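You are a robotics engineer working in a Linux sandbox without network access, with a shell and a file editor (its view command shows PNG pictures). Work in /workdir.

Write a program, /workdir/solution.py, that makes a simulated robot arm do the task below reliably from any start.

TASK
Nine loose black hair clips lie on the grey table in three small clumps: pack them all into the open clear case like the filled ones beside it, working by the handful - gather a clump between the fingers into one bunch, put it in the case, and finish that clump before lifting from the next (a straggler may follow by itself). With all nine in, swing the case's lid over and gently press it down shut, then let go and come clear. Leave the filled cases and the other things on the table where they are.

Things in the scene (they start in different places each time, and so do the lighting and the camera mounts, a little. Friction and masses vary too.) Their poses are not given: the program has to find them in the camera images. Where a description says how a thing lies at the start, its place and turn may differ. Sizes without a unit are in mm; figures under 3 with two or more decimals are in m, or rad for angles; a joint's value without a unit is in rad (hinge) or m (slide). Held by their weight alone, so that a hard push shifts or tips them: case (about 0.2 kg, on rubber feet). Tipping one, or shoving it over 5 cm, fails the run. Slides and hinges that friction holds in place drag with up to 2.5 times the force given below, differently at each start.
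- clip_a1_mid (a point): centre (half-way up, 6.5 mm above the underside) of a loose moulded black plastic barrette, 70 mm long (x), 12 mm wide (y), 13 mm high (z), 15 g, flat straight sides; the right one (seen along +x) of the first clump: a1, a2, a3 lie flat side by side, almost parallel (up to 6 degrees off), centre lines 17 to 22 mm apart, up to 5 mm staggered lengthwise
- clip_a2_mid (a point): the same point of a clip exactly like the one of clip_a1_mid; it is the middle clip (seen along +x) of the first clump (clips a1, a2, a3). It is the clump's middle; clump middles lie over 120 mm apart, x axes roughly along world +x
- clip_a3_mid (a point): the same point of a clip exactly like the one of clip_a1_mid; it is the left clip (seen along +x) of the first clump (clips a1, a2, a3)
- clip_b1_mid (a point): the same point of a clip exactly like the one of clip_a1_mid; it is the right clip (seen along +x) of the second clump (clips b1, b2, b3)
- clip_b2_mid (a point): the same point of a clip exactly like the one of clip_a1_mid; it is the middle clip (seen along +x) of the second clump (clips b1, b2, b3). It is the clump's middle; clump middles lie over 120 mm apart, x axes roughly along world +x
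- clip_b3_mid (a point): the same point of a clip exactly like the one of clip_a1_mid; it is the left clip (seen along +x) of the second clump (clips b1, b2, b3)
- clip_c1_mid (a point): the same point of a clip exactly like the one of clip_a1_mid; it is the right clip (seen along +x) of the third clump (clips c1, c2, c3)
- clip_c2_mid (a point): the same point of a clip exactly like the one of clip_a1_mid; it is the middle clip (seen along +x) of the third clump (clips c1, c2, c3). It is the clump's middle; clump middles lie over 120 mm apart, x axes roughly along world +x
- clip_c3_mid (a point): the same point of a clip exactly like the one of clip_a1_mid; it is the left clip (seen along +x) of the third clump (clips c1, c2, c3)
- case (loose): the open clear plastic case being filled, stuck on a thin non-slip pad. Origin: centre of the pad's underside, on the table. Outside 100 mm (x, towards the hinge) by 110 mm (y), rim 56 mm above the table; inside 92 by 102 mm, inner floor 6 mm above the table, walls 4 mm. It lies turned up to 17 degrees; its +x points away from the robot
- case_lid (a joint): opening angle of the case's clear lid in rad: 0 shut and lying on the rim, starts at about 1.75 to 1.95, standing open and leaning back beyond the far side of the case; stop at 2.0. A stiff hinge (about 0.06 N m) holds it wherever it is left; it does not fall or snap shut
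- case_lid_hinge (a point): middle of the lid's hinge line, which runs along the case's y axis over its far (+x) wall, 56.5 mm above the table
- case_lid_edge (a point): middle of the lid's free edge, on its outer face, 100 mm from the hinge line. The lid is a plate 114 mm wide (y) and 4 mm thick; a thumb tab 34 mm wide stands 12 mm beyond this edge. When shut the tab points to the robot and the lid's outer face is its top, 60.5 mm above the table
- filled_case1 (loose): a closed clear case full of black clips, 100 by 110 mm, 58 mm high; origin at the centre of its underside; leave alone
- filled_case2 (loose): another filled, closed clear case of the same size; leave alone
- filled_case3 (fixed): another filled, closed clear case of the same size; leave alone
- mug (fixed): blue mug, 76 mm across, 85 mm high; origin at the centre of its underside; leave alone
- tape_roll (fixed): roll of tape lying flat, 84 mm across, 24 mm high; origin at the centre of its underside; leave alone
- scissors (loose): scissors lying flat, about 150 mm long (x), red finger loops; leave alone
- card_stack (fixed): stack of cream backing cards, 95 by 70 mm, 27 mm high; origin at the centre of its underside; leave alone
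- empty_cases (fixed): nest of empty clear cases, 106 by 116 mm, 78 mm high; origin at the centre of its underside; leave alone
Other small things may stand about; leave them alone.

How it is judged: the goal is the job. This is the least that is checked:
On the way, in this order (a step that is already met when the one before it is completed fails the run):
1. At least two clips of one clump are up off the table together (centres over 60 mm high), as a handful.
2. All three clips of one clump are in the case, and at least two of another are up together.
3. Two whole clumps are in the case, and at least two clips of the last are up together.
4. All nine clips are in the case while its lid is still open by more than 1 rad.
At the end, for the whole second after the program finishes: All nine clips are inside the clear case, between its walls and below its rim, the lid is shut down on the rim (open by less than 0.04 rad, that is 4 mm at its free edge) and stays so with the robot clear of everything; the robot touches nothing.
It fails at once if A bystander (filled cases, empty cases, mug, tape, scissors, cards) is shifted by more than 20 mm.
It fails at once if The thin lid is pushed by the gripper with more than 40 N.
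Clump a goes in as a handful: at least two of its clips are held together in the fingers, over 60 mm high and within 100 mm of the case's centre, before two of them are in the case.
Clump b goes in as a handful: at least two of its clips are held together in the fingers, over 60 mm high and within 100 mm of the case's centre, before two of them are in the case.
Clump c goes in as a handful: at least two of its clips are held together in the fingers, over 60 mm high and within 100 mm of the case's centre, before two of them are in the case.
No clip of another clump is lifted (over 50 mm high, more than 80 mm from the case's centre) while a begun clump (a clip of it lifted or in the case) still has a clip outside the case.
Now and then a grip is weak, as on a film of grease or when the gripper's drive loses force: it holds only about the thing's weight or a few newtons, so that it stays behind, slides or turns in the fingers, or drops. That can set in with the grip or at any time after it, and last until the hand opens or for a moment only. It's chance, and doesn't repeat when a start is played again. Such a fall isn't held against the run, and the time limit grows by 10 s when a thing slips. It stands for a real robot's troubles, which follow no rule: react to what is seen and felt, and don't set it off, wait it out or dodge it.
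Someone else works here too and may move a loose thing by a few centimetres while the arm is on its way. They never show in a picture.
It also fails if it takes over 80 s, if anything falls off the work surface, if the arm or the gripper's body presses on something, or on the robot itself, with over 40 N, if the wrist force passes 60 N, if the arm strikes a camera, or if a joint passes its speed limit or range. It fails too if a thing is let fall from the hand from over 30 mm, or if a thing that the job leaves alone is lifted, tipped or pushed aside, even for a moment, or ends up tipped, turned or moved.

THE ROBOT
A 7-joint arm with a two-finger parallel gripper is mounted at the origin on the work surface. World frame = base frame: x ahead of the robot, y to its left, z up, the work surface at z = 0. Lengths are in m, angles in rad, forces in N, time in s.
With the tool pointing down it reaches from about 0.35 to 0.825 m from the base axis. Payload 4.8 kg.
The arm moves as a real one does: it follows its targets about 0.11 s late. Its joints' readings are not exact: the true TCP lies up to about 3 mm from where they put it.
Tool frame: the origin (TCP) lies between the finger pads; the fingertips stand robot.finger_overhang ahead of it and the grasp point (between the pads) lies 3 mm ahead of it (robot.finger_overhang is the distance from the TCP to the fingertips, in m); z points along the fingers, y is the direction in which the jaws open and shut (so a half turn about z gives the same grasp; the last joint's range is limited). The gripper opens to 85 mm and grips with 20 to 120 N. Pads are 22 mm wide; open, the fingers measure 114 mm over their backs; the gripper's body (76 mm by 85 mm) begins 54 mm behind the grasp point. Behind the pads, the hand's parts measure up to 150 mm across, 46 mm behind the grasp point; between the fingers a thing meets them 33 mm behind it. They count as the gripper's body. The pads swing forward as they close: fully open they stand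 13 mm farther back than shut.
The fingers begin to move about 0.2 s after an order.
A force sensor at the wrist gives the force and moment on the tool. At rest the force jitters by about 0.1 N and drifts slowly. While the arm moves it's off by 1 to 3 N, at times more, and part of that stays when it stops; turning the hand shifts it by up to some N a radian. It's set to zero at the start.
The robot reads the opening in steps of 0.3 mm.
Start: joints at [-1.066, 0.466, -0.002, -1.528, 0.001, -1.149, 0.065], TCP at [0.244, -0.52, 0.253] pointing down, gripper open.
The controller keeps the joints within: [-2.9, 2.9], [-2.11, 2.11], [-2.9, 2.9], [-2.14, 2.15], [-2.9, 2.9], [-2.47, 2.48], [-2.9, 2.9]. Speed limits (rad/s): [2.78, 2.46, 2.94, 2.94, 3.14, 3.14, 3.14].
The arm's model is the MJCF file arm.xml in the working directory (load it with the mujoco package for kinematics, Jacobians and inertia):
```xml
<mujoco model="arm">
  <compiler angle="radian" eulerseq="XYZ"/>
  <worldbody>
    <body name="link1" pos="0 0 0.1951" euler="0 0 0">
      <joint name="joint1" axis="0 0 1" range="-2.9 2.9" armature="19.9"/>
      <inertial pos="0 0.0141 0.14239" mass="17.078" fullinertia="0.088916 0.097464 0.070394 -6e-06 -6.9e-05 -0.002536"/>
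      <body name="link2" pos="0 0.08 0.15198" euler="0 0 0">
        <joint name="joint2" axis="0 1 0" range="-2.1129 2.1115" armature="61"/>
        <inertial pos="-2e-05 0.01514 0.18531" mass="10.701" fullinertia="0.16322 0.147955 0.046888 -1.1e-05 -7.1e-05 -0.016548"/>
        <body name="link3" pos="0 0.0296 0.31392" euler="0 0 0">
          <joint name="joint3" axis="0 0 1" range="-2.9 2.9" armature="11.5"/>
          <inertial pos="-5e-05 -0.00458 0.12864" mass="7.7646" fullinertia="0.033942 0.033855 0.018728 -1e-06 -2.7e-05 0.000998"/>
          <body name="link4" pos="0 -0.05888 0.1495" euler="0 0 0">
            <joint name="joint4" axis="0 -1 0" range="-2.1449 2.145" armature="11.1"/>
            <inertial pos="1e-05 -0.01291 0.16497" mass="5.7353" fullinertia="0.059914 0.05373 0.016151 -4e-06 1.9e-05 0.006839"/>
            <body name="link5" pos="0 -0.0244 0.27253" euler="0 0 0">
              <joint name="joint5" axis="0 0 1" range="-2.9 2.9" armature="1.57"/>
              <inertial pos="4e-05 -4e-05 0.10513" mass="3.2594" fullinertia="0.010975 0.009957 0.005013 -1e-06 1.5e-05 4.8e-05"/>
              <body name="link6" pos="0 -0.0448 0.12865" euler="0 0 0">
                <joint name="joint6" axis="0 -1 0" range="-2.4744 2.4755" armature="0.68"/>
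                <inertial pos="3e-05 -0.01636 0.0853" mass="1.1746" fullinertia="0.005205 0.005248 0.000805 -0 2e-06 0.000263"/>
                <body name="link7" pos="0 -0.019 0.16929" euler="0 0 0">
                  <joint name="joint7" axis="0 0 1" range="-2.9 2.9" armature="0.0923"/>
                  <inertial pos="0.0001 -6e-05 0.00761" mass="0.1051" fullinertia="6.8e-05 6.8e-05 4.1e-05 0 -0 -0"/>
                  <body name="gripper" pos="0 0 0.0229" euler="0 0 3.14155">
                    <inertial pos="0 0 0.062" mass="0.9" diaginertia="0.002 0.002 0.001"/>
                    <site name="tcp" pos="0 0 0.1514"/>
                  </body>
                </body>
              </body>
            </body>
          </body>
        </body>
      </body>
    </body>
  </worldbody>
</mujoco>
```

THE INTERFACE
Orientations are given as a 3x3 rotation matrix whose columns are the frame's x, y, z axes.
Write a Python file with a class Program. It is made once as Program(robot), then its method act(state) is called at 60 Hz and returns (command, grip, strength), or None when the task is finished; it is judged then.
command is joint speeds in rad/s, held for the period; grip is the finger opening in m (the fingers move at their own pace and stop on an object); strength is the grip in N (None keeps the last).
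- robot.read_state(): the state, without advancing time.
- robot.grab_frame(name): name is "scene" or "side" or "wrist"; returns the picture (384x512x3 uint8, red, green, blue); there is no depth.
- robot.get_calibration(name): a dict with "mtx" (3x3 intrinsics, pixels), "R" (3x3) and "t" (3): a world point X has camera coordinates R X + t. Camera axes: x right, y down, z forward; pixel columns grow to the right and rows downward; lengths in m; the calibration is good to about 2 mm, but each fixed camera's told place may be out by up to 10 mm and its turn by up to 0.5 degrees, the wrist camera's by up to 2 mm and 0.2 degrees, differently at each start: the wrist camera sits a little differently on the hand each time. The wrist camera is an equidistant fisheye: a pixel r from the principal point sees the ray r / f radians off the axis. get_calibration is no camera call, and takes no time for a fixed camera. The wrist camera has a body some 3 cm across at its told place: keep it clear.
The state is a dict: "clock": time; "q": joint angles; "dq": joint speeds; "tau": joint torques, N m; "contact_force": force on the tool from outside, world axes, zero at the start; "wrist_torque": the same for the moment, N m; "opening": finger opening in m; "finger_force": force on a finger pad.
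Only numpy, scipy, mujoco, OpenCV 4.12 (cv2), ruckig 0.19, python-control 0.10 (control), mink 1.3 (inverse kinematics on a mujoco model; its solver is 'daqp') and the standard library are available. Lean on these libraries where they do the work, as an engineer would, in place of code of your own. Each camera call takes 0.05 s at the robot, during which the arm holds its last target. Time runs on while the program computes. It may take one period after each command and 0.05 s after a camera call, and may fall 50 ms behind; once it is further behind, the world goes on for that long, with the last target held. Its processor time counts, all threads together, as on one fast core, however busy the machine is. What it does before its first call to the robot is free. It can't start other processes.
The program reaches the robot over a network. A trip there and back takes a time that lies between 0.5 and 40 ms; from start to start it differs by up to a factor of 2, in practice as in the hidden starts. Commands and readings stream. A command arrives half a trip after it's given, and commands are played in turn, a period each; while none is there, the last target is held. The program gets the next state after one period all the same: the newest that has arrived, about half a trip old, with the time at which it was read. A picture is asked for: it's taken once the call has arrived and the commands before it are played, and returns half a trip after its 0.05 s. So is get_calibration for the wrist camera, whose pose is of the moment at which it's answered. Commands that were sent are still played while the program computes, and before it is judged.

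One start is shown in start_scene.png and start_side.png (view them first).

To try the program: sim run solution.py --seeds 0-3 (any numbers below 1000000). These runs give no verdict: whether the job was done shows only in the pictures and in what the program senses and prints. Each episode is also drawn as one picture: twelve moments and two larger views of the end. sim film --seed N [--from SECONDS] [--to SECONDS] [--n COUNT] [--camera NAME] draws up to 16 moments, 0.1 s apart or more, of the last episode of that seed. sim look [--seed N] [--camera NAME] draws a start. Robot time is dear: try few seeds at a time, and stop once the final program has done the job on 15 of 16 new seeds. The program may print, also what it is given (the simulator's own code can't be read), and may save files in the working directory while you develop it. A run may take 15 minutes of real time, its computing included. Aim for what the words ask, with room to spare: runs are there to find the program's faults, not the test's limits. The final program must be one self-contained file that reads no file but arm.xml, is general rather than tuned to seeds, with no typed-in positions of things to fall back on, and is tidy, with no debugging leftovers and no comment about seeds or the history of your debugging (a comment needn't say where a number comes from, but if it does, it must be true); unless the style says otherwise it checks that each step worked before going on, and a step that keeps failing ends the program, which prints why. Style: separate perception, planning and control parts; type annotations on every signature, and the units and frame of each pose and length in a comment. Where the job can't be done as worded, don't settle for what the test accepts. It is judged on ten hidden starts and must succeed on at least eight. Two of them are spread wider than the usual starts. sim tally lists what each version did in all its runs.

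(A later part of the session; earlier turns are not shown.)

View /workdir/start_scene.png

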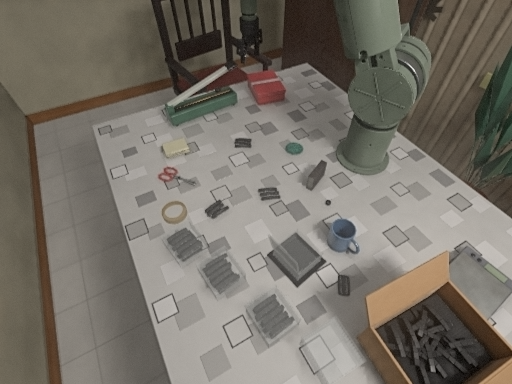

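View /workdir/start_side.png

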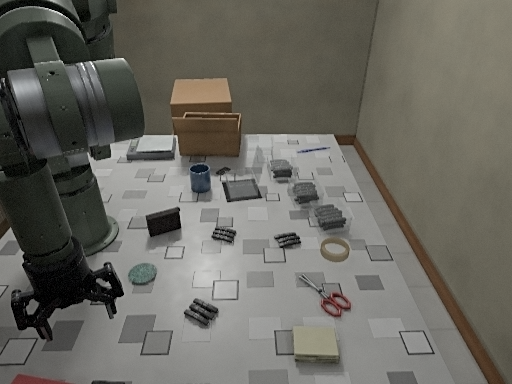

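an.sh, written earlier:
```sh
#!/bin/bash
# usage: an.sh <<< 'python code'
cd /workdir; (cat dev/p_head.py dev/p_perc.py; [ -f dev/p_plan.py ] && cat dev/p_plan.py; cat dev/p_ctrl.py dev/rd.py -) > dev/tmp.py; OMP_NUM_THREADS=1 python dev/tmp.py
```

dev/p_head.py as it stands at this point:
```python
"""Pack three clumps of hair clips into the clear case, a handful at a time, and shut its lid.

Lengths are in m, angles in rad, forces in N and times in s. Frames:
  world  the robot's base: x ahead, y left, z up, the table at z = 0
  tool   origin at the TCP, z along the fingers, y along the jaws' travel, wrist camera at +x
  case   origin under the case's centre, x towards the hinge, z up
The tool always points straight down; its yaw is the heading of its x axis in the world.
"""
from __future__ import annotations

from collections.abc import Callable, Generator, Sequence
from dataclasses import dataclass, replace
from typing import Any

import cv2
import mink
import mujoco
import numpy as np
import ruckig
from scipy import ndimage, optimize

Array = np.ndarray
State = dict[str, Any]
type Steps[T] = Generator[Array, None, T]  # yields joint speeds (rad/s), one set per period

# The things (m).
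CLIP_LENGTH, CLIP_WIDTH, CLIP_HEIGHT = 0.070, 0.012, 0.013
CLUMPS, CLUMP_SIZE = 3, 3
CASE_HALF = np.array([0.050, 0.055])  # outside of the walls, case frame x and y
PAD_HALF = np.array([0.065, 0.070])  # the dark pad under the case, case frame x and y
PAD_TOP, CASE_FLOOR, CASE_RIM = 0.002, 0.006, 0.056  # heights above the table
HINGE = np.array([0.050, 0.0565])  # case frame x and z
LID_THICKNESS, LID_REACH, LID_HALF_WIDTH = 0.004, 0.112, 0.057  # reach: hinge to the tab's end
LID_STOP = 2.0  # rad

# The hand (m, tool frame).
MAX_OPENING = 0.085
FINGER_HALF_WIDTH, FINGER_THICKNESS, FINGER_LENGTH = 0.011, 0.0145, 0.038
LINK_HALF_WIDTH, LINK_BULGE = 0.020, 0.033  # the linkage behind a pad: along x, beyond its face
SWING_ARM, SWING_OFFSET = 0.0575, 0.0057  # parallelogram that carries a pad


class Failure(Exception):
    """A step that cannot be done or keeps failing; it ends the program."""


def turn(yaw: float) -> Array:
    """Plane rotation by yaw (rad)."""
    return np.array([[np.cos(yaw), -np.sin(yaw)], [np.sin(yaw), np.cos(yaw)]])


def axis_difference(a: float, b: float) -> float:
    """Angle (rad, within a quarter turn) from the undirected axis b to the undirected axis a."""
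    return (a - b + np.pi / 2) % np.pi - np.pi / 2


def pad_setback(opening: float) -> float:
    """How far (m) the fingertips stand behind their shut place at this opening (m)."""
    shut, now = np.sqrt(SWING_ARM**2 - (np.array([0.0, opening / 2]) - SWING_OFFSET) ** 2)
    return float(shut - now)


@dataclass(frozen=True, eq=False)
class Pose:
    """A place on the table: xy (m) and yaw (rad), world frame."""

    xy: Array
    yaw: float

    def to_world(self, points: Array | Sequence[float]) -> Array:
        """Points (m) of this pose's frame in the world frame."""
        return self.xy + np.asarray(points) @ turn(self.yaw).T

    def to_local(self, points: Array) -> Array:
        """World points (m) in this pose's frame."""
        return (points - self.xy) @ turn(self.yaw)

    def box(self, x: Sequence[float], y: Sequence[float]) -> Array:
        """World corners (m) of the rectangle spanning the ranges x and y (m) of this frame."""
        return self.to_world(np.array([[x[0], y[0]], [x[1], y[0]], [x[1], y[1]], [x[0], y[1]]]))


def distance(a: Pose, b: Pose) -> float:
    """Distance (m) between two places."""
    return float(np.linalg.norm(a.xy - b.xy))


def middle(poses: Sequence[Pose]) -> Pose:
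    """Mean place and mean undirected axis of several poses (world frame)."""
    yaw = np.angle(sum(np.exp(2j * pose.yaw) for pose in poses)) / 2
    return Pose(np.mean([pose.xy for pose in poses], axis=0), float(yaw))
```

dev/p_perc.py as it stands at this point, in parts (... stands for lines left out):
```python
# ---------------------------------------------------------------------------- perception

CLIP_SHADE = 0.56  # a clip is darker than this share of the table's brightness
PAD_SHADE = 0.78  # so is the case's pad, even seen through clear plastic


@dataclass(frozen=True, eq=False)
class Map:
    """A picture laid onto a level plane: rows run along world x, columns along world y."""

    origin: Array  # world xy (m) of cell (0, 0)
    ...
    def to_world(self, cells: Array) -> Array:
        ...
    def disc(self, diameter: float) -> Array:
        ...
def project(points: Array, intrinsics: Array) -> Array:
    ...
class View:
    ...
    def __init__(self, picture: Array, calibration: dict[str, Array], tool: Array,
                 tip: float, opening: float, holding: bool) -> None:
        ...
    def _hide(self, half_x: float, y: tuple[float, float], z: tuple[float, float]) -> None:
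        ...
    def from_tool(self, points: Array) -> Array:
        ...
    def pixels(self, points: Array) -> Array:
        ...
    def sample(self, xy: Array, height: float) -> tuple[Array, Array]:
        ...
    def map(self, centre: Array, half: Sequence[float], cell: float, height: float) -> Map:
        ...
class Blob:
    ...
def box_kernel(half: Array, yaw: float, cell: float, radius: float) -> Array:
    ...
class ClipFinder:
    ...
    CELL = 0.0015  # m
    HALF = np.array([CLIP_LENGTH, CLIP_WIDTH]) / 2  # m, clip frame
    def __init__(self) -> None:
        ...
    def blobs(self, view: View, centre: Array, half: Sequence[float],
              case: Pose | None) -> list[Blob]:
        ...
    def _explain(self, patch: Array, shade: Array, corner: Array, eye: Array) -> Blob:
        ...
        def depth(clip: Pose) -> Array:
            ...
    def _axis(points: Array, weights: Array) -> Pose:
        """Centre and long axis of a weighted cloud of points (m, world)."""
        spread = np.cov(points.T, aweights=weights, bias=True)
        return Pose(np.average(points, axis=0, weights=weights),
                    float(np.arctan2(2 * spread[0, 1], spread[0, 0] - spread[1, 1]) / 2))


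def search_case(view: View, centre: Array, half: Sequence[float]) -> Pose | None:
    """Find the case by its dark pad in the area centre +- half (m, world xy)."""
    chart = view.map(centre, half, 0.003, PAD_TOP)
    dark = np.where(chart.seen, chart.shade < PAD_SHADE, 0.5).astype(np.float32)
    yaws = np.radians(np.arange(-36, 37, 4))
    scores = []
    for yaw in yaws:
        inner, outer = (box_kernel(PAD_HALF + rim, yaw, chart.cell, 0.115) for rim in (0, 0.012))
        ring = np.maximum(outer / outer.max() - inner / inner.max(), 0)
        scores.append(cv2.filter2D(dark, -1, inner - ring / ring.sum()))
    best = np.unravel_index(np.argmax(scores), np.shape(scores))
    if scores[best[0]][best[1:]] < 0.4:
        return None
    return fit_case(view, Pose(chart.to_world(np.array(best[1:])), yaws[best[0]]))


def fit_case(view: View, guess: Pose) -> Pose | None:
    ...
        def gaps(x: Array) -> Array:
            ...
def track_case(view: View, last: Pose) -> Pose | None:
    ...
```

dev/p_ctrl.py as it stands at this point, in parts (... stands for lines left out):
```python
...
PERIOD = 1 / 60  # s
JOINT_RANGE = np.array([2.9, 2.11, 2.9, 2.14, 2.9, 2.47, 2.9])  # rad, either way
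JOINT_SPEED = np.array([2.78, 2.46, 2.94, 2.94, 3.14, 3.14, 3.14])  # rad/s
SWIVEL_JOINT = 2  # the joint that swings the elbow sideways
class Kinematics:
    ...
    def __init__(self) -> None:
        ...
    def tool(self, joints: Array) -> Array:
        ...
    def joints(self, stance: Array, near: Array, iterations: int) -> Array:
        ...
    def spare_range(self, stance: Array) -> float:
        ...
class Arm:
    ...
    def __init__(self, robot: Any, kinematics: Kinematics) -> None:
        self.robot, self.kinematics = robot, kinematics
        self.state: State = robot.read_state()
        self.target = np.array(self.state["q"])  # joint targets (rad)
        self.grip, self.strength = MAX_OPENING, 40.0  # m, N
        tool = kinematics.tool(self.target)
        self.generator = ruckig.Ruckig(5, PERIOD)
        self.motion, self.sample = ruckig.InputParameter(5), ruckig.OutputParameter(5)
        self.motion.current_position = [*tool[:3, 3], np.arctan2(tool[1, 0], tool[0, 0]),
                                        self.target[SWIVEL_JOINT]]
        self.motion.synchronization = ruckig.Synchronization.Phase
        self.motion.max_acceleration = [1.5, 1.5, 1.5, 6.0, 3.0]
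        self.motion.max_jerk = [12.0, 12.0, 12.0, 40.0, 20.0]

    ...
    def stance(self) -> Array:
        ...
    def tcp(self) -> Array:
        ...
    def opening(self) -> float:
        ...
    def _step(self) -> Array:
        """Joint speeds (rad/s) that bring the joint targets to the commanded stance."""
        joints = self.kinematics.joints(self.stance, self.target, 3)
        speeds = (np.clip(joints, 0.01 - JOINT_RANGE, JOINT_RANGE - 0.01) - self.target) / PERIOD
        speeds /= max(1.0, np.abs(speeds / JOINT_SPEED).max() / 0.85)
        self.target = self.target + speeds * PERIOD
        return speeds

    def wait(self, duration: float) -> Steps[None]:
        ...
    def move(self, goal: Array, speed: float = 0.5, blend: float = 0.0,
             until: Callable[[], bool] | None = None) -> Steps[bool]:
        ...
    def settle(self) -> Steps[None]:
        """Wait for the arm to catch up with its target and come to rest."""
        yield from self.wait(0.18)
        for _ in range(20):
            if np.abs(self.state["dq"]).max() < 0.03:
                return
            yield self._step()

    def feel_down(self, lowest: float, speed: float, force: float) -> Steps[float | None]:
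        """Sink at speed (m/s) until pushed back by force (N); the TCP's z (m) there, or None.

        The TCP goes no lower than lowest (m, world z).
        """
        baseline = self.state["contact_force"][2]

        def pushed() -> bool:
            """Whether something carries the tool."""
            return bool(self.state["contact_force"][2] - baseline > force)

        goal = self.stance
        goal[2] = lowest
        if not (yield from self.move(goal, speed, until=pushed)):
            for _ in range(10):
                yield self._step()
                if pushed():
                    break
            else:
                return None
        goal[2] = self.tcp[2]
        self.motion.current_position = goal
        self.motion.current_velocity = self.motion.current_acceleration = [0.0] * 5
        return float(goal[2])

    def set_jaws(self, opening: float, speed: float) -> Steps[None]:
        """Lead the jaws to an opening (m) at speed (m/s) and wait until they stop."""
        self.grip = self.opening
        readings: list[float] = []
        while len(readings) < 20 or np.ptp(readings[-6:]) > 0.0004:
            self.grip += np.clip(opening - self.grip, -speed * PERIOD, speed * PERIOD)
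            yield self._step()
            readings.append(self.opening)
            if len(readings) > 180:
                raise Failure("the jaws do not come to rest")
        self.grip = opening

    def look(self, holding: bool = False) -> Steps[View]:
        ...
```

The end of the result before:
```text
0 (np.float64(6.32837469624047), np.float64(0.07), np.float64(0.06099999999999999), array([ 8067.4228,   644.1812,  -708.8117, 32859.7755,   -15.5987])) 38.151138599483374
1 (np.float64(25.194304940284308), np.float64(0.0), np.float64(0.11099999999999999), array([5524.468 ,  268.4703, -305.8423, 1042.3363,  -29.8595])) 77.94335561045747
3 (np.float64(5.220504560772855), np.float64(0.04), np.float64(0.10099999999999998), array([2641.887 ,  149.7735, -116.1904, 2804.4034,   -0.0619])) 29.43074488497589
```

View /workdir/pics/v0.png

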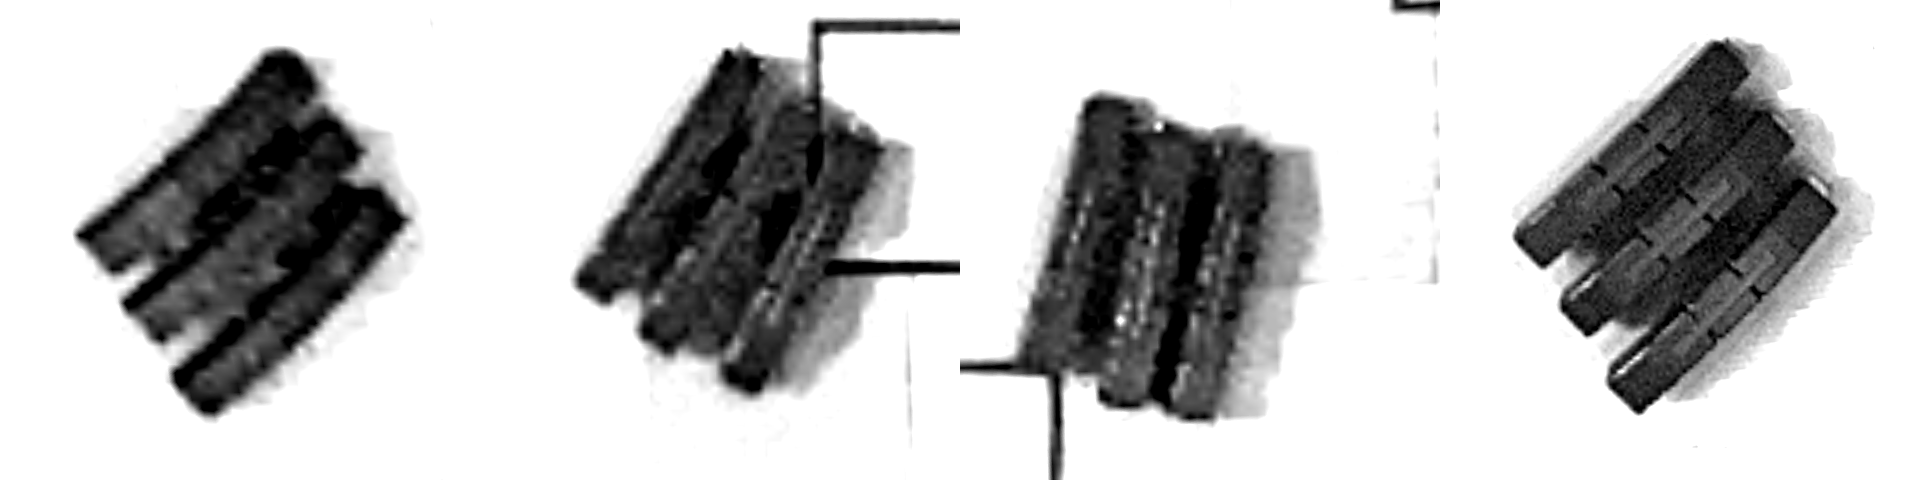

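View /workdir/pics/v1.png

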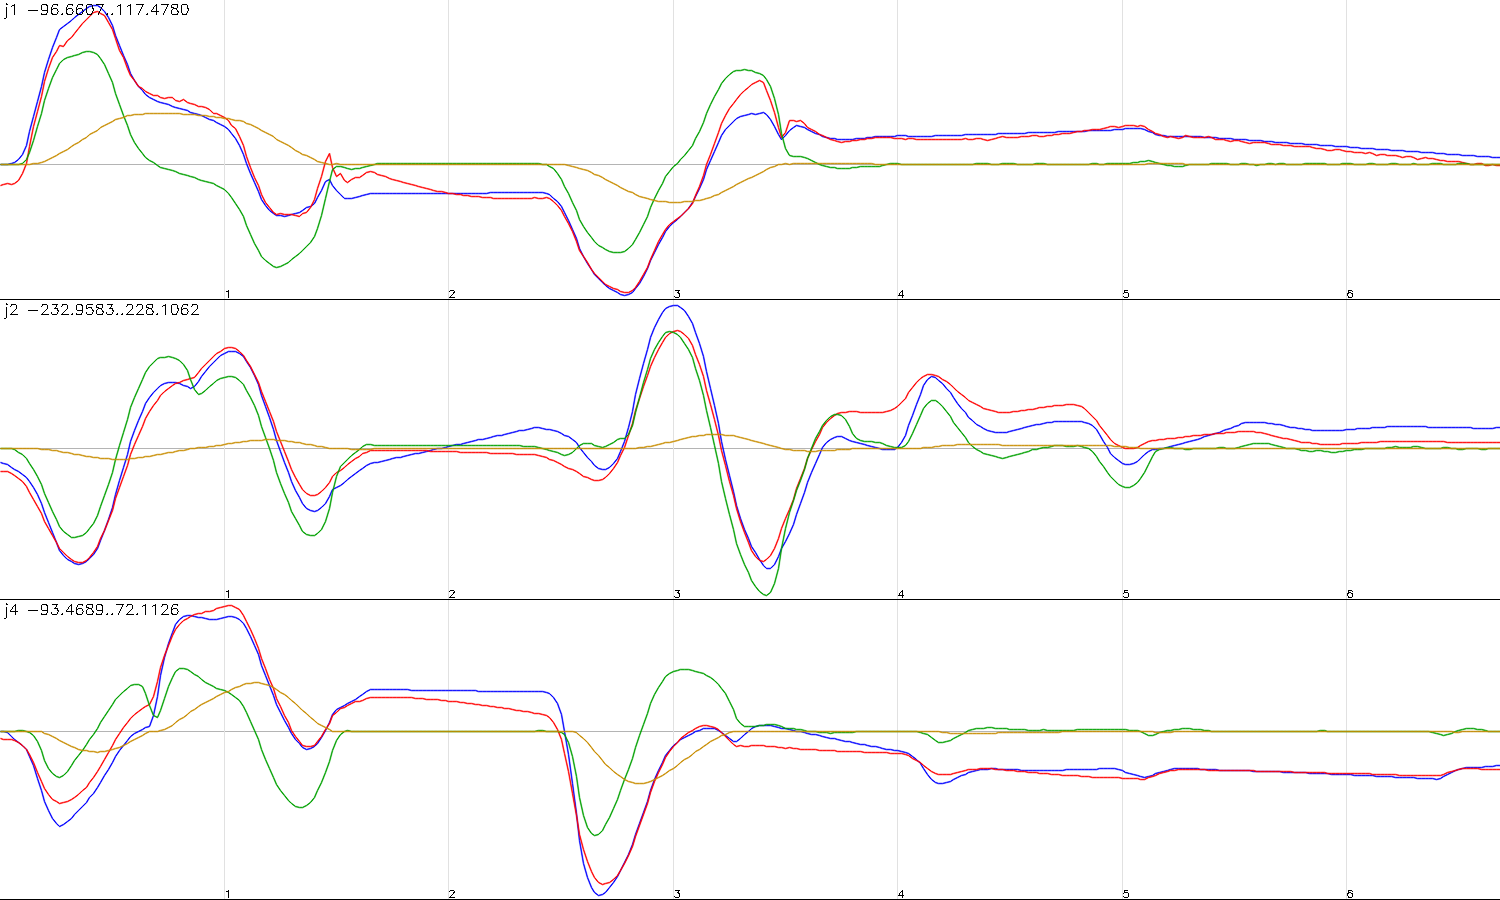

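```bash
cd /workdir && cat > dev/ident.py <<'E'
def simj(U,p,q0,h=1/240):
    dl,tc,kp,kd,ki,fc,ff,i0,il=p
    tt=np.arange(len(U))/60; ts=np.arange(0,tt[-1]+h,h); u=np.interp(ts-dl,tt,U)
    r=u[0]; q=q0; v=0.; I=i0; out=np.empty(len(ts))
    for k,uk in enumerate(u.tolist()):
        rv=(uk-r)/tc; r+=rv*h; e=r-q; I=min(max(I+ki*e*h,-il),il)
        v+=h*(kp*e+kd*(ff*rv-v)+I); v=max(abs(v)-fc*h,0)*(1 if v>0 else -1); q+=v*h; out[k]=q
    return np.interp(tt,ts,out)
def data(T,t1):
    t=np.array([x[0]['clock'] for x in T]); q=np.array([x[0]['q'] for x in T]); u=np.array([x[1] for x in T])
    tt=np.arange(0,t1,1/60); I=lambda y:np.array([np.interp(tt,t,y[:,j]) for j in range(7)]).T
    return tt,I(u),I(q),np.array([abs(t-x).min()<.012 for x in tt])
E
(cat dev/ident.py; cat <<'E'
S,T=load(); tt,U,Q,ok=data(T,6.7); P=[]
for j in [0,1,3]:
    best=None
    for x0 in ([.06,.06,100,8,200,.4,1,0,2],[.03,.03,200,12,800,.4,.3,0,1],[.08,.04,300,20,1500,.8,1,0,3]):
        f=optimize.least_squares(lambda p:(simj(U[:,j],p,Q[0,j])-Q[:,j])[ok]*1e3,x0,bounds=([0,.005,10,1,0,0,0,-2,.1],[.2,.2,2000,100,1e4,3,1.2,2,20]),x_scale=[.02,.02,50,4,200,.2,.3,.3,1],diff_step=1e-3,max_nfev=40)
        if best is None or f.cost<best.cost: best=f
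    print(j,best.x.tolist(),best.fun.std()); ud=np.interp(tt-.13,tt,U[:,j])
    P.append((str(j),tt,[Q[:,j]-ud,simj(U[:,j],best.x,Q[0,j])-ud]))
plot(P,H=300)
E
) | dev/an.sh
```

View /workdir/pics/v1.png

```text
0 [0.052923663136463836, 0.07764019847170535, 257.6170640476781, 27.09186534486069, 833.5018781460567, 0.44957877672842983, 0.8995365914774328, -0.6394476906810864, 3.7047719517299758] 0.3427861907116834
1 [0.007829739066004421, 0.13589618891361283, 97.35040364398017, 4.822805398719187, 32.943961669573135, 0.5338297150360672, 1.1976995110336062, -0.615398461309576, 2.0] 3.584437557807198
3 [0.08075204019828128, 0.06771215225942438, 497.6573917264616, 26.609436361349637, 650.7263525510688, 2.999995150561554, 1.1948347058443867, -0.897910034788078, 2.6374241106765455] 0.8038894068028656
```

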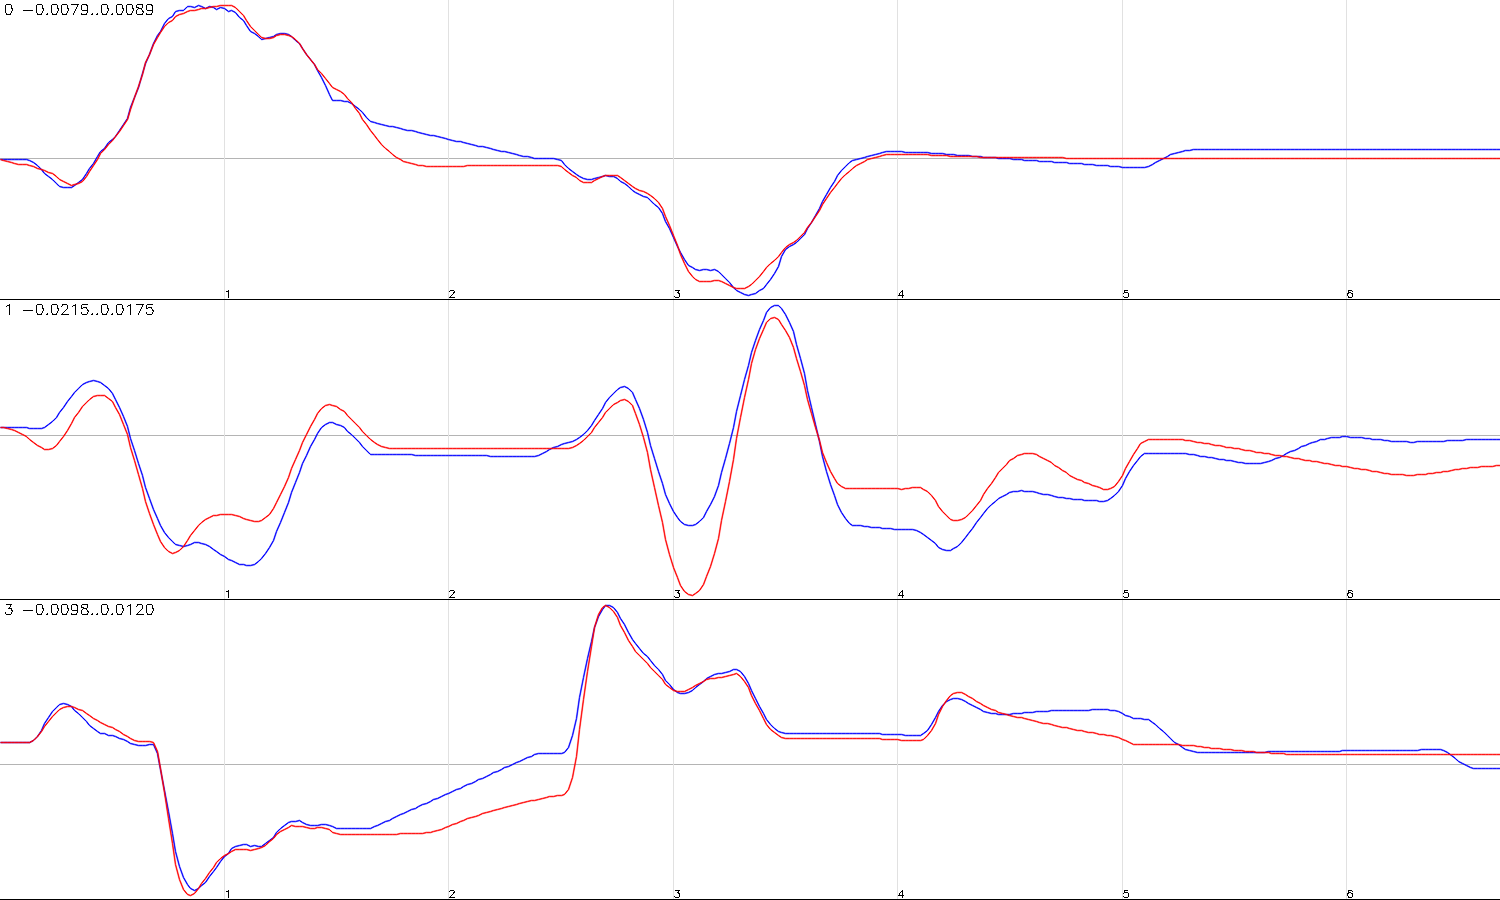

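```bash
cd /workdir && (cat dev/ident.py; cat <<'E'
S,T=load(); tt,U,Q,ok=data(T,6.7); j=1
rng=np.random.default_rng(0); R=[]
for n in range(25):
    x0=[rng.uniform(.02,.08),rng.uniform(.03,.1),rng.uniform(60,200),rng.uniform(5,20),rng.uniform(100,800),rng.uniform(.2,.6),rng.uniform(.5,1),rng.uniform(-.5,.5),rng.uniform(.5,3)]
    f=optimize.least_squares(lambda p:(simj(U[:,j],p,Q[0,j])-Q[:,j])[ok]*1e3,x0,bounds=([0,.005,10,1,0,0,0,-2,.1],[.2,.2,2000,100,1e4,3,1.2,2,20]),x_scale=[.02,.02,50,4,200,.2,.3,.3,1],diff_step=1e-3,max_nfev=40)
    R.append((f.fun.std(),f.x))
R.sort(key=lambda x:x[0])
for r in R[:4]: print(r)
p=R[0][1].copy(); p[7]=0
def prof(D,v,a,jk):
    i=ruckig.InputParameter(1); i.target_position=[D]; i.max_velocity=[v]; i.max_acceleration=[a]; i.max_jerk=[jk]; tr=ruckig.Trajectory(1); ruckig.Ruckig(1).calculate(i,tr)
    x=np.array([[y[0] for y in tr.at_time(min(k/60,tr.duration))] for k in range(int(tr.duration*60)+60)]); return x,tr.duration
for a,jk in [(2.6,22),(2,12),(2,7)]:
  for k in [0,.003,.005,.007,.009]:
    s=''
    for D,v in [(.4,1),(.15,.5),(.15,.2),(.02,.2)]:
        x,d=prof(D,v,a,jk); q=simj(x[:,0]+k*x[:,2],p,0); n=int(d*60)
        s+=' | T %.2f over %.1f e.3 %.1f e.6 %.1f'%(d,(q.max()-D)*550,(q[n+18]-D)*550,(q[n+36]-D)*550)
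    print(a,jk,k,s)
E
) | dev/an.sh
```

```text
(np.float64(3.5819591701665967), array([ 0.0048,  0.139 , 95.6542,  4.7308, 33.4464,  0.5398,  1.199 , -0.6127,  2.8228]))
(np.float64(3.5820298796866896), array([ 0.0049,  0.1388, 95.7291,  4.7307, 33.3742,  0.5397,  1.1978, -0.6123,  1.411 ]))
(np.float64(3.582181181723549), array([ 0.0037,  0.14  , 95.111 ,  4.697 , 33.5553,  0.5411,  1.1975, -0.6106,  3.2632]))
(np.float64(3.582766466955623), array([ 0.0033,  0.1398, 95.0729,  4.6845, 33.2408,  0.5422,  1.1885, -0.6084,  3.8696]))
2.6 22 0  | T 0.91 over 5.9 e.3 -2.4 e.6 -2.4 | T 0.61 over 9.2 e.3 2.8 e.6 -1.0 | T 0.94 over -0.2 e.3 -0.2 e.6 -0.2 | T 0.31 over -0.7 e.3 -0.7 e.6 -0.7
2.6 22 0.003  | T 0.91 over 1.7 e.3 -0.8 e.6 -0.8 | T 0.61 over 5.5 e.3 2.6 e.6 0.8 | T 0.94 over -1.0 e.3 -1.0 e.6 -1.0 | T 0.31 over -0.8 e.3 -0.8 e.6 -0.8
2.6 22 0.005  | T 0.91 over -0.4 e.3 -0.7 e.6 -0.7 | T 0.61 over 3.3 e.3 2.3 e.6 1.7 | T 0.94 over -1.4 e.3 -1.4 e.6 -1.4 | T 0.31 over -0.9 e.3 -1.0 e.6 -0.9
2.6 22 0.007  | T 0.91 over -1.6 e.3 -1.6 e.6 -1.6 | T 0.61 over 1.6 e.3 1.6 e.6 1.6 | T 0.94 over -1.6 e.3 -1.6 e.6 -1.6 | T 0.31 over -1.0 e.3 -1.3 e.6 -1.0
2.6 22 0.009  | T 0.91 over -1.8 e.3 -1.8 e.6 -1.8 | T 0.61 over 0.7 e.3 0.7 e.6 0.7 | T 0.94 over -1.6 e.3 -1.7 e.6 -1.6 | T 0.31 over -1.0 e.3 -1.6 e.6 -1.0
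2 12 0  | T 1.08 over 0.0 e.3 -0.3 e.6 -0.3 | T 0.74 over 5.9 e.3 1.2 e.6 0.6 | T 1.01 over -0.3 e.3 -0.3 e.6 -0.3 | T 0.38 over -0.8 e.3 -0.8 e.6 -0.8
2 12 0.003  | T 1.08 over -2.0 e.3 -2.0 e.6 -2.0 | T 0.74 over 2.9 e.3 1.8 e.6 1.8 | T 1.01 over -1.1 e.3 -1.1 e.6 -1.1 | T 0.38 over -0.9 e.3 -0.9 e.6 -0.9
2 12 0.005  | T 1.08 over -2.4 e.3 -2.8 e.6 -2.8 | T 0.74 over 1.2 e.3 1.2 e.6 1.2 | T 1.01 over -1.4 e.3 -1.4 e.6 -1.4 | T 0.38 over -1.0 e.3 -1.0 e.6 -1.0
2 12 0.007  | T 1.08 over -2.3 e.3 -3.1 e.6 -3.0 | T 0.74 over -0.1 e.3 -0.1 e.6 -0.1 | T 1.01 over -1.6 e.3 -1.6 e.6 -1.6 | T 0.38 over -1.0 e.3 -1.1 e.6 -1.0
2 12 0.009  | T 1.08 over -2.2 e.3 -2.9 e.6 -2.9 | T 0.74 over -0.7 e.3 -0.7 e.6 -0.7 | T 1.01 over -1.7 e.3 -1.7 e.6 -1.7 | T 0.38 over -1.1 e.3 -1.3 e.6 -1.1
2 7 0  | T 1.22 over -1.6 e.3 -1.6 e.6 -1.6 | T 0.88 over 2.4 e.3 1.9 e.6 1.9 | T 1.09 over -0.6 e.3 -0.6 e.6 -0.6 | T 0.45 over -0.8 e.3 -0.8 e.6 -0.8
2 7 0.003  | T 1.22 over -2.3 e.3 -2.7 e.6 -2.7 | T 0.88 over 0.2 e.3 0.2 e.6 0.2 | T 1.09 over -1.3 e.3 -1.3 e.6 -1.3 | T 0.45 over -1.0 e.3 -1.0 e.6 -1.0
2 7 0.005  | T 1.22 over -2.2 e.3 -3.1 e.6 -2.8 | T 0.88 over -0.9 e.3 -0.9 e.6 -0.9 | T 1.09 over -1.6 e.3 -1.6 e.6 -1.6 | T 0.45 over -1.1 e.3 -1.1 e.6 -1.1
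2 7 0.007  | T 1.22 over -2.2 e.3 -3.2 e.6 -2.7 | T 0.88 over -1.7 e.3 -1.7 e.6 -1.7 | T 1.09 over -1.7 e.3 -1.7 e.6 -1.7 | T 0.45 over -1.1 e.3 -1.1 e.6 -1.1
2 7 0.009  | T 1.22 over -2.1 e.3 -3.0 e.6 -2.8 | T 0.88 over -1.9 e.3 -1.9 e.6 -1.9 | T 1.09 over -1.7 e.3 -1.7 e.6 -1.7 | T 0.45 over -1.2 e.3 -1.2 e.6 -1.2
```

```bash
cd /workdir && python - <<'E'
s=open('dev/p_perc.py').read()
a=s.index('@dataclass(frozen=True, eq=False)\nclass Blob'); b=s.index('def search_case')
s=s[:a]+'''@dataclass(frozen=True, eq=False)
class Blob:
    """A patch of dark things lying close together."""

    origin: Array  # world xy (m) of cell (0, 0)
    darkness: Array  # per cell: 1 as dark as the patch's core, 0 outside the patch

    @property
    def points(self) -> Array:
        """World xy (m) of its cells."""
        return self.origin + np.argwhere(self.darkness > 0.5) * CLIP_CELL


def find_blobs(view: View, centre: Array, half: Sequence[float], case: Pose | None) -> list[Blob]:
    """All dark patches in the area centre +- half (m, world xy), leaving out the case."""
    chart = view.map(centre, half, CLIP_CELL, CLIP_HEIGHT / 2)
    shade = cv2.medianBlur(chart.shade, 3)
    dark = ((shade < CLIP_SHADE) & chart.seen).astype(np.uint8)
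    if case is not None:
        pad = case.box(*np.outer(PAD_HALF + 0.002, (-1, 1)))
        cv2.fillConvexPoly(dark, np.int32((pad - chart.origin)[:, ::-1] / CLIP_CELL + 0.5), 0)
    dark = cv2.morphologyEx(dark, cv2.MORPH_OPEN, chart.disc(0.007))  # drops printed lines
    labels, _ = ndimage.label(cv2.dilate(dark, chart.disc(0.012)))
    blobs = []
    for index, window in enumerate(ndimage.find_objects(labels), 1):
        patch = (labels[window] == index) & (dark[window] > 0)
        origin = chart.to_world(np.array([window[0].start, window[1].start]))
        # Cast shadows are paler than the clips and count for less.
        paler = shade[window] - np.median(shade[window][patch])
        darkness = np.where(patch, np.clip(1.3 - paler / 0.15, 0, 1), 0).astype(np.float32)
        # Seen aslant, a clip's sides show too: take that smear off the outline.
        smear = (origin + np.array(patch.shape) * CLIP_CELL / 2 - view.eye[:2]) / view.eye[2]
        reach = np.clip(smear * 0.4 * CLIP_HEIGHT / CLIP_CELL, -5, 5).round().astype(int)[::-1]
        streak = cv2.line(np.zeros((11, 11), np.uint8), 5 - reach, 5 + reach, 1)
        blob = Blob(origin, cv2.erode(darkness, streak))
        if len(blob.points):
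            blobs.append(blob)
    return blobs


def box_kernel(half: Array, yaw: float, cell: float, radius: float) -> Array:
    """Cover (0 to 1) of a turned box +-half (m) on a grid of cell m reaching out to radius (m)."""
    steps = np.arange(-round(radius / cell), round(radius / cell) + 1) * cell
    local = np.dstack(np.meshgrid(steps, steps, indexing="ij")) @ turn(yaw)
    return np.clip((half - np.abs(local)) / cell + 0.5, 0, 1).prod(-1).astype(np.float32)


def box_and_ring(half: Array, rim: float, yaw: float, cell: float) -> tuple[Array, Array]:
    """Filter kernels that average over a turned box +-half (m) and over a rim (m) around it."""
    radius = float(np.linalg.norm(half + rim))
    box = box_kernel(half, yaw, cell, radius)
    ring = box_kernel(half + rim, yaw, cell, radius) - box
    return box / box.sum(), ring / ring.sum()


class ClipFitter:
    """Explains dark patches as clips lying flat."""

    HALF = np.array([CLIP_LENGTH, CLIP_WIDTH]) / 2  # m, clip frame
    CELLS = CLIP_LENGTH * CLIP_WIDTH / CLIP_CELL**2

    def __init__(self) -> None:
        self.yaws = np.radians(np.arange(-90, 90, 4))
        self.boxes, self.rings = zip(*(box_and_ring(self.HALF, 0.003, yaw, CLIP_CELL)
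                                       for yaw in self.yaws))

    def fit(self, blob: Blob, most: int) -> list[Pose]:
        """Up to most clips (world frame) that make up the patch; none if it is something else.

        Gaps between clips may be as dark as the clips, so the outer ones are placed first.
        """
        points, rest = blob.points, blob.darkness.copy()
        if not 0.5 < len(points) / self.CELLS < 2 * most:
            return []
        cells = blob.origin + np.moveaxis(np.indices(rest.shape), 0, -1) * CLIP_CELL
        surround = self._filter(rest, self.rings)
        clips: list[Pose] = []
        while len(clips) < most and rest.sum() > 0.5 * self.CELLS:
            cover = self._filter(rest, self.boxes)
            best = np.unravel_index(np.argmax(cover - 0.5 * surround), cover.shape)
            if cover[best] < 0.68:
                break
            clips.append(Pose(cells[best[1:]], float(self.yaws[best[0]])))
            rest[(np.abs(clips[-1].to_local(cells)) < self.HALF).all(-1)] = 0
        if not clips:
            return []
        corners = np.vstack([clip.box(*np.outer(self.HALF + 0.003, (-1, 1))) for clip in clips])
        explained = spatial.Delaunay(corners).find_simplex(points) >= 0
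        return clips if explained.mean() > 0.8 else []

    @staticmethod
    def _filter(image: Array, kernels: Sequence[Array]) -> Array:
        """The image filtered with each kernel."""
        return np.array([cv2.filter2D(image, -1, kernel, borderType=cv2.BORDER_CONSTANT)
                         for kernel in kernels])


'''+s[b:]
s=s.replace('''        inner, outer = (box_kernel(PAD_HALF + rim, yaw, chart.cell, 0.115) for rim in (0, 0.012))
        ring = np.maximum(outer / outer.max() - inner / inner.max(), 0)
        scores.append(cv2.filter2D(dark, -1, inner - ring / ring.sum()))
''','''        box, ring = box_and_ring(PAD_HALF, 0.012, yaw, chart.cell)
        scores.append(cv2.filter2D(dark, -1, box - ring))
''')
s=s.replace("PAD_SHADE = 0.78  # so is the case's pad, even seen through clear plastic\n","PAD_SHADE = 0.78  # and the case's pad than this, even seen through clear plastic\nCLIP_CELL = 0.0015  # m, cell size of the maps in which clips are sought\n")
open('dev/p_perc.py','w').write(s)
s=open('dev/p_head.py').read().replace("ndimage, optimize","ndimage, optimize, spatial").replace("from collections.abc","from collections import deque\nfrom collections.abc")
open('dev/p_head.py','w').write(s)

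s=open('dev/p_ctrl.py').read()
s=s.replace("[1.5, 1.5, 1.5, 6.0, 3.0]","[1.2, 1.2, 1.2, 6.0, 3.0]").replace("[12.0, 12.0, 12.0, 40.0, 20.0]\n","""[7.0, 7.0, 7.0, 40.0, 20.0]
        self.planned = deque([self.target] * 3, maxlen=3)  # last planned joint angles (rad)
        self.route = deque([self.stance[:2]], maxlen=LAG_PERIODS)  # last commanded xy (m, world)
        self.trim = np.zeros(2)  # m, world xy: makes up for joint friction in slow moves
""")
s=s.replace("sideways\n","sideways\nLAG_PERIODS = 9  # from a command to its reading\nINERTIA_LEAD = np.array([0, 0.005, 0, 0, 0, 0, 0])  # s^2: keeps the shoulder from overshooting\n",1)
s=s.replace('''        joints = self.kinematics.joints(self.stance, self.target, 3)
''','''        stance = self.stance
        self.route.append(stance[:2].copy())
        if np.linalg.norm(self.route[-1] - self.route[0]) < 0.004:
            self.trim += 2.0 * PERIOD * (self.route[0] - self.tcp[:2])
            self.trim = np.clip(self.trim, -0.004, 0.004)
        else:
            self.trim *= 0.93
        stance[:2] += self.trim
        self.planned.append(self.kinematics.joints(stance, self.planned[-1], 3))
        acceleration = np.diff(self.planned, 2, axis=0)[0] / PERIOD**2
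        joints = self.planned[-1] + INERTIA_LEAD * np.clip(acceleration, -3, 3)
''')
a=s.index('    def feel_down'); b=s.index('    def set_jaws')
s=s[:a]+'''    def sink(self, lowest: float, speed: float, force: float) -> Steps[bool]:
        """Sink at speed (m/s) until the TCP reads lowest (m, world z) or meets force (N).

        True if it met the force.
        """
        baseline = self.state["contact_force"][2]

        def pushed() -> bool:
            """Whether something carries the tool."""
            return bool(self.state["contact_force"][2] - baseline > force)

        goal = self.stance
        goal[2] = lowest - 0.01
        yield from self.move(goal, speed, until=lambda: pushed() or self.tcp[2] < lowest + 0.08 * speed)
        touched = pushed()
        goal[2] = self.tcp[2] if touched else lowest
        self.motion.current_position = goal
        self.motion.current_velocity = self.motion.current_acceleration = [0.0] * 5
        self.planned.extend([self.kinematics.joints(goal + np.r_[self.trim, 0, 0, 0], self.planned[-1], 3)] * 3)
        return touched

'''+s[b:]
open('dev/p_ctrl.py','w').write(s)
E
cat >> dev/rd.py <<'E'
FIT=ClipFitter()
def overlay(l,centre=None,half=(.27,.5),most=3,sc=1.25,case=None):
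    v=mkview(l); centre=np.array([.56,0]) if centre is None else centre
    t=time.time(); c=search_case(v,np.array([.55,0]),(.3,.5)) or case; t1=time.time()
    im=cv2.resize(cv2.add(l['im'][...,::-1].copy(),(v.free==0)[...,None]*np.array([0,0,25],np.uint8)),None,fx=sc,fy=sc,interpolation=cv2.INTER_CUBIC)
    px=lambda P,z:((v.pixels(np.c_[P,[z]*len(P)])+.5)*sc*8-4).astype(np.int32)
    for b in find_blobs(v,centre,half,c):
        K=FIT.fit(b,most)
        for k in K: cv2.polylines(im,[px(k.box((-.035,.035),(-.006,.006)),.0065)],True,(0,255,0),1,cv2.LINE_AA,3)
        if not K: cv2.circle(im,px(b.points.mean(0)[None],.0065)[0],24,(0,0,255),-1,shift=3)
    if c: cv2.polylines(im,[px(c.box((-.065,.065),(-.07,.07)),.002)],True,(0,255,255),1,cv2.LINE_AA,3)
    cv2.putText(im,'%.1f'%l['st']['clock'],(5,20),0,.6,(0,255,255))
    return im
E
cat > dev/probe2.py <<'E'
class Program:
    def __init__(s,robot):
        s.f=ClipFitter(); s.k=Kinematics(); s.arm=Arm(robot,s.k); s.gen=s.main()
    def act(s,st):
        s.arm.state=st
        v=next(s.gen,None)
        return None if v is None else (v,s.arm.grip,s.arm.strength)
    def main(s):
        a=s.arm; a.strength=30; S=lambda xy,z,yaw,sw=0:np.r_[xy,z+.022,yaw,sw]
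        yield from a.move(S([.58,-.05],.38,0)); v=yield from a.look()
        case=search_case(v,np.array([.55,0]),(.3,.5)); B=[s.f.fit(b,3) for b in find_blobs(v,np.array([.56,-.15]),(.17,.3),case)]
        B=[b for b in B if len(b)==3]
        print(case,[middle(b) for b in B]); table=None
        for n,b in enumerate(sorted(B,key=lambda b:distance(middle(b),case))[:3]):
            m=middle(b); a.grip=.076
            yield from a.move(S(m.xy,.075,m.yaw)); v=yield from a.look()
            b=s.f.fit(min(find_blobs(v,m.xy,(.1,.1),case),key=lambda b:np.linalg.norm(b.points.mean(0)-m.xy)),3); m=middle(b)
            x=m.to_local(np.array([c.xy for c in b])); print(x.round(4).tolist(),m); m=Pose(m.to_world((x.max(0)+x.min(0))/2),m.yaw)
            sb=pad_setback(a.opening)
            if table is None:
                yield from a.move(S(m.xy,.010-sb,m.yaw),.15); yield from a.sink(.022-sb+.004,.02,5)
                yield from a.sink(.022-sb-.005,.004,2.5); table=a.stance[2]-.022+sb; print('table',table,a.state['clock'])
                yield from a.move(S(m.xy,table+.002-pad_setback(.036),m.yaw),.1)
            else:
                yield from a.move(S(m.xy,table+.006,m.yaw),.15); yield from a.sink(.022+table+.002-pad_setback(.036),.02,5)
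            yield from a.set_jaws(0,.08); print('closed',a.opening,a.state['finger_force'],a.state['clock'],a.tcp-S(m.xy,table,0)[:3])
            yield from a.move(S(m.xy,.025,m.yaw),.2); yield from a.look(True)
            yield from a.move(S(m.xy,.095,m.yaw),.3,.03)
            yield from a.move(S(case.to_world([0,-.15]),.095,case.yaw+np.pi,.1)); v=yield from a.look(True); c=track_case(v,case); print(c); case=c or case
            yield from a.move(S(case.xy,.095,case.yaw+np.pi,.1),.3); v=yield from a.look(True); c=track_case(v,case); print(c); case=c or case
            zt=table+.008+.013*n
            yield from a.move(S(case.xy,zt+.016,case.yaw+np.pi,.1),.1); yield from a.settle()
            z=yield from a.sink(.022+zt-.003,.006,3); print('floor',z,a.tcp[2]-.022-table,a.state['clock'],a.state['contact_force'])
            yield from a.look(True); a.robot.grab_frame('side'); a.robot.get_calibration('side')
            yield from a.set_jaws(a.opening+.006,.08)
            yield from a.move(S(case.xy,.095,case.yaw+np.pi,.1),.2); yield from a.look()
            yield from a.move(S(case.to_world([0,-.15]),.095,case.yaw+np.pi,.1),.5,.04)
E
dev/an.sh <<'E'
S,T=load()
L=[l for l in pickle.load(open(sorted(glob.glob('data/p1_*'))[-1],'rb')) if l['name']=='wrist']
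for l in L: l['st']=dict(q=l['q'],opening=l['opening'],finger_force=0,clock=0)
t=time.time(); sheet([overlay(l,sc=1.9) for l in S+[L[0],L[2]]],2); print(time.time()-t)
E
```

View /workdir/pics/v0.png

```text
3.8161263465881348
```

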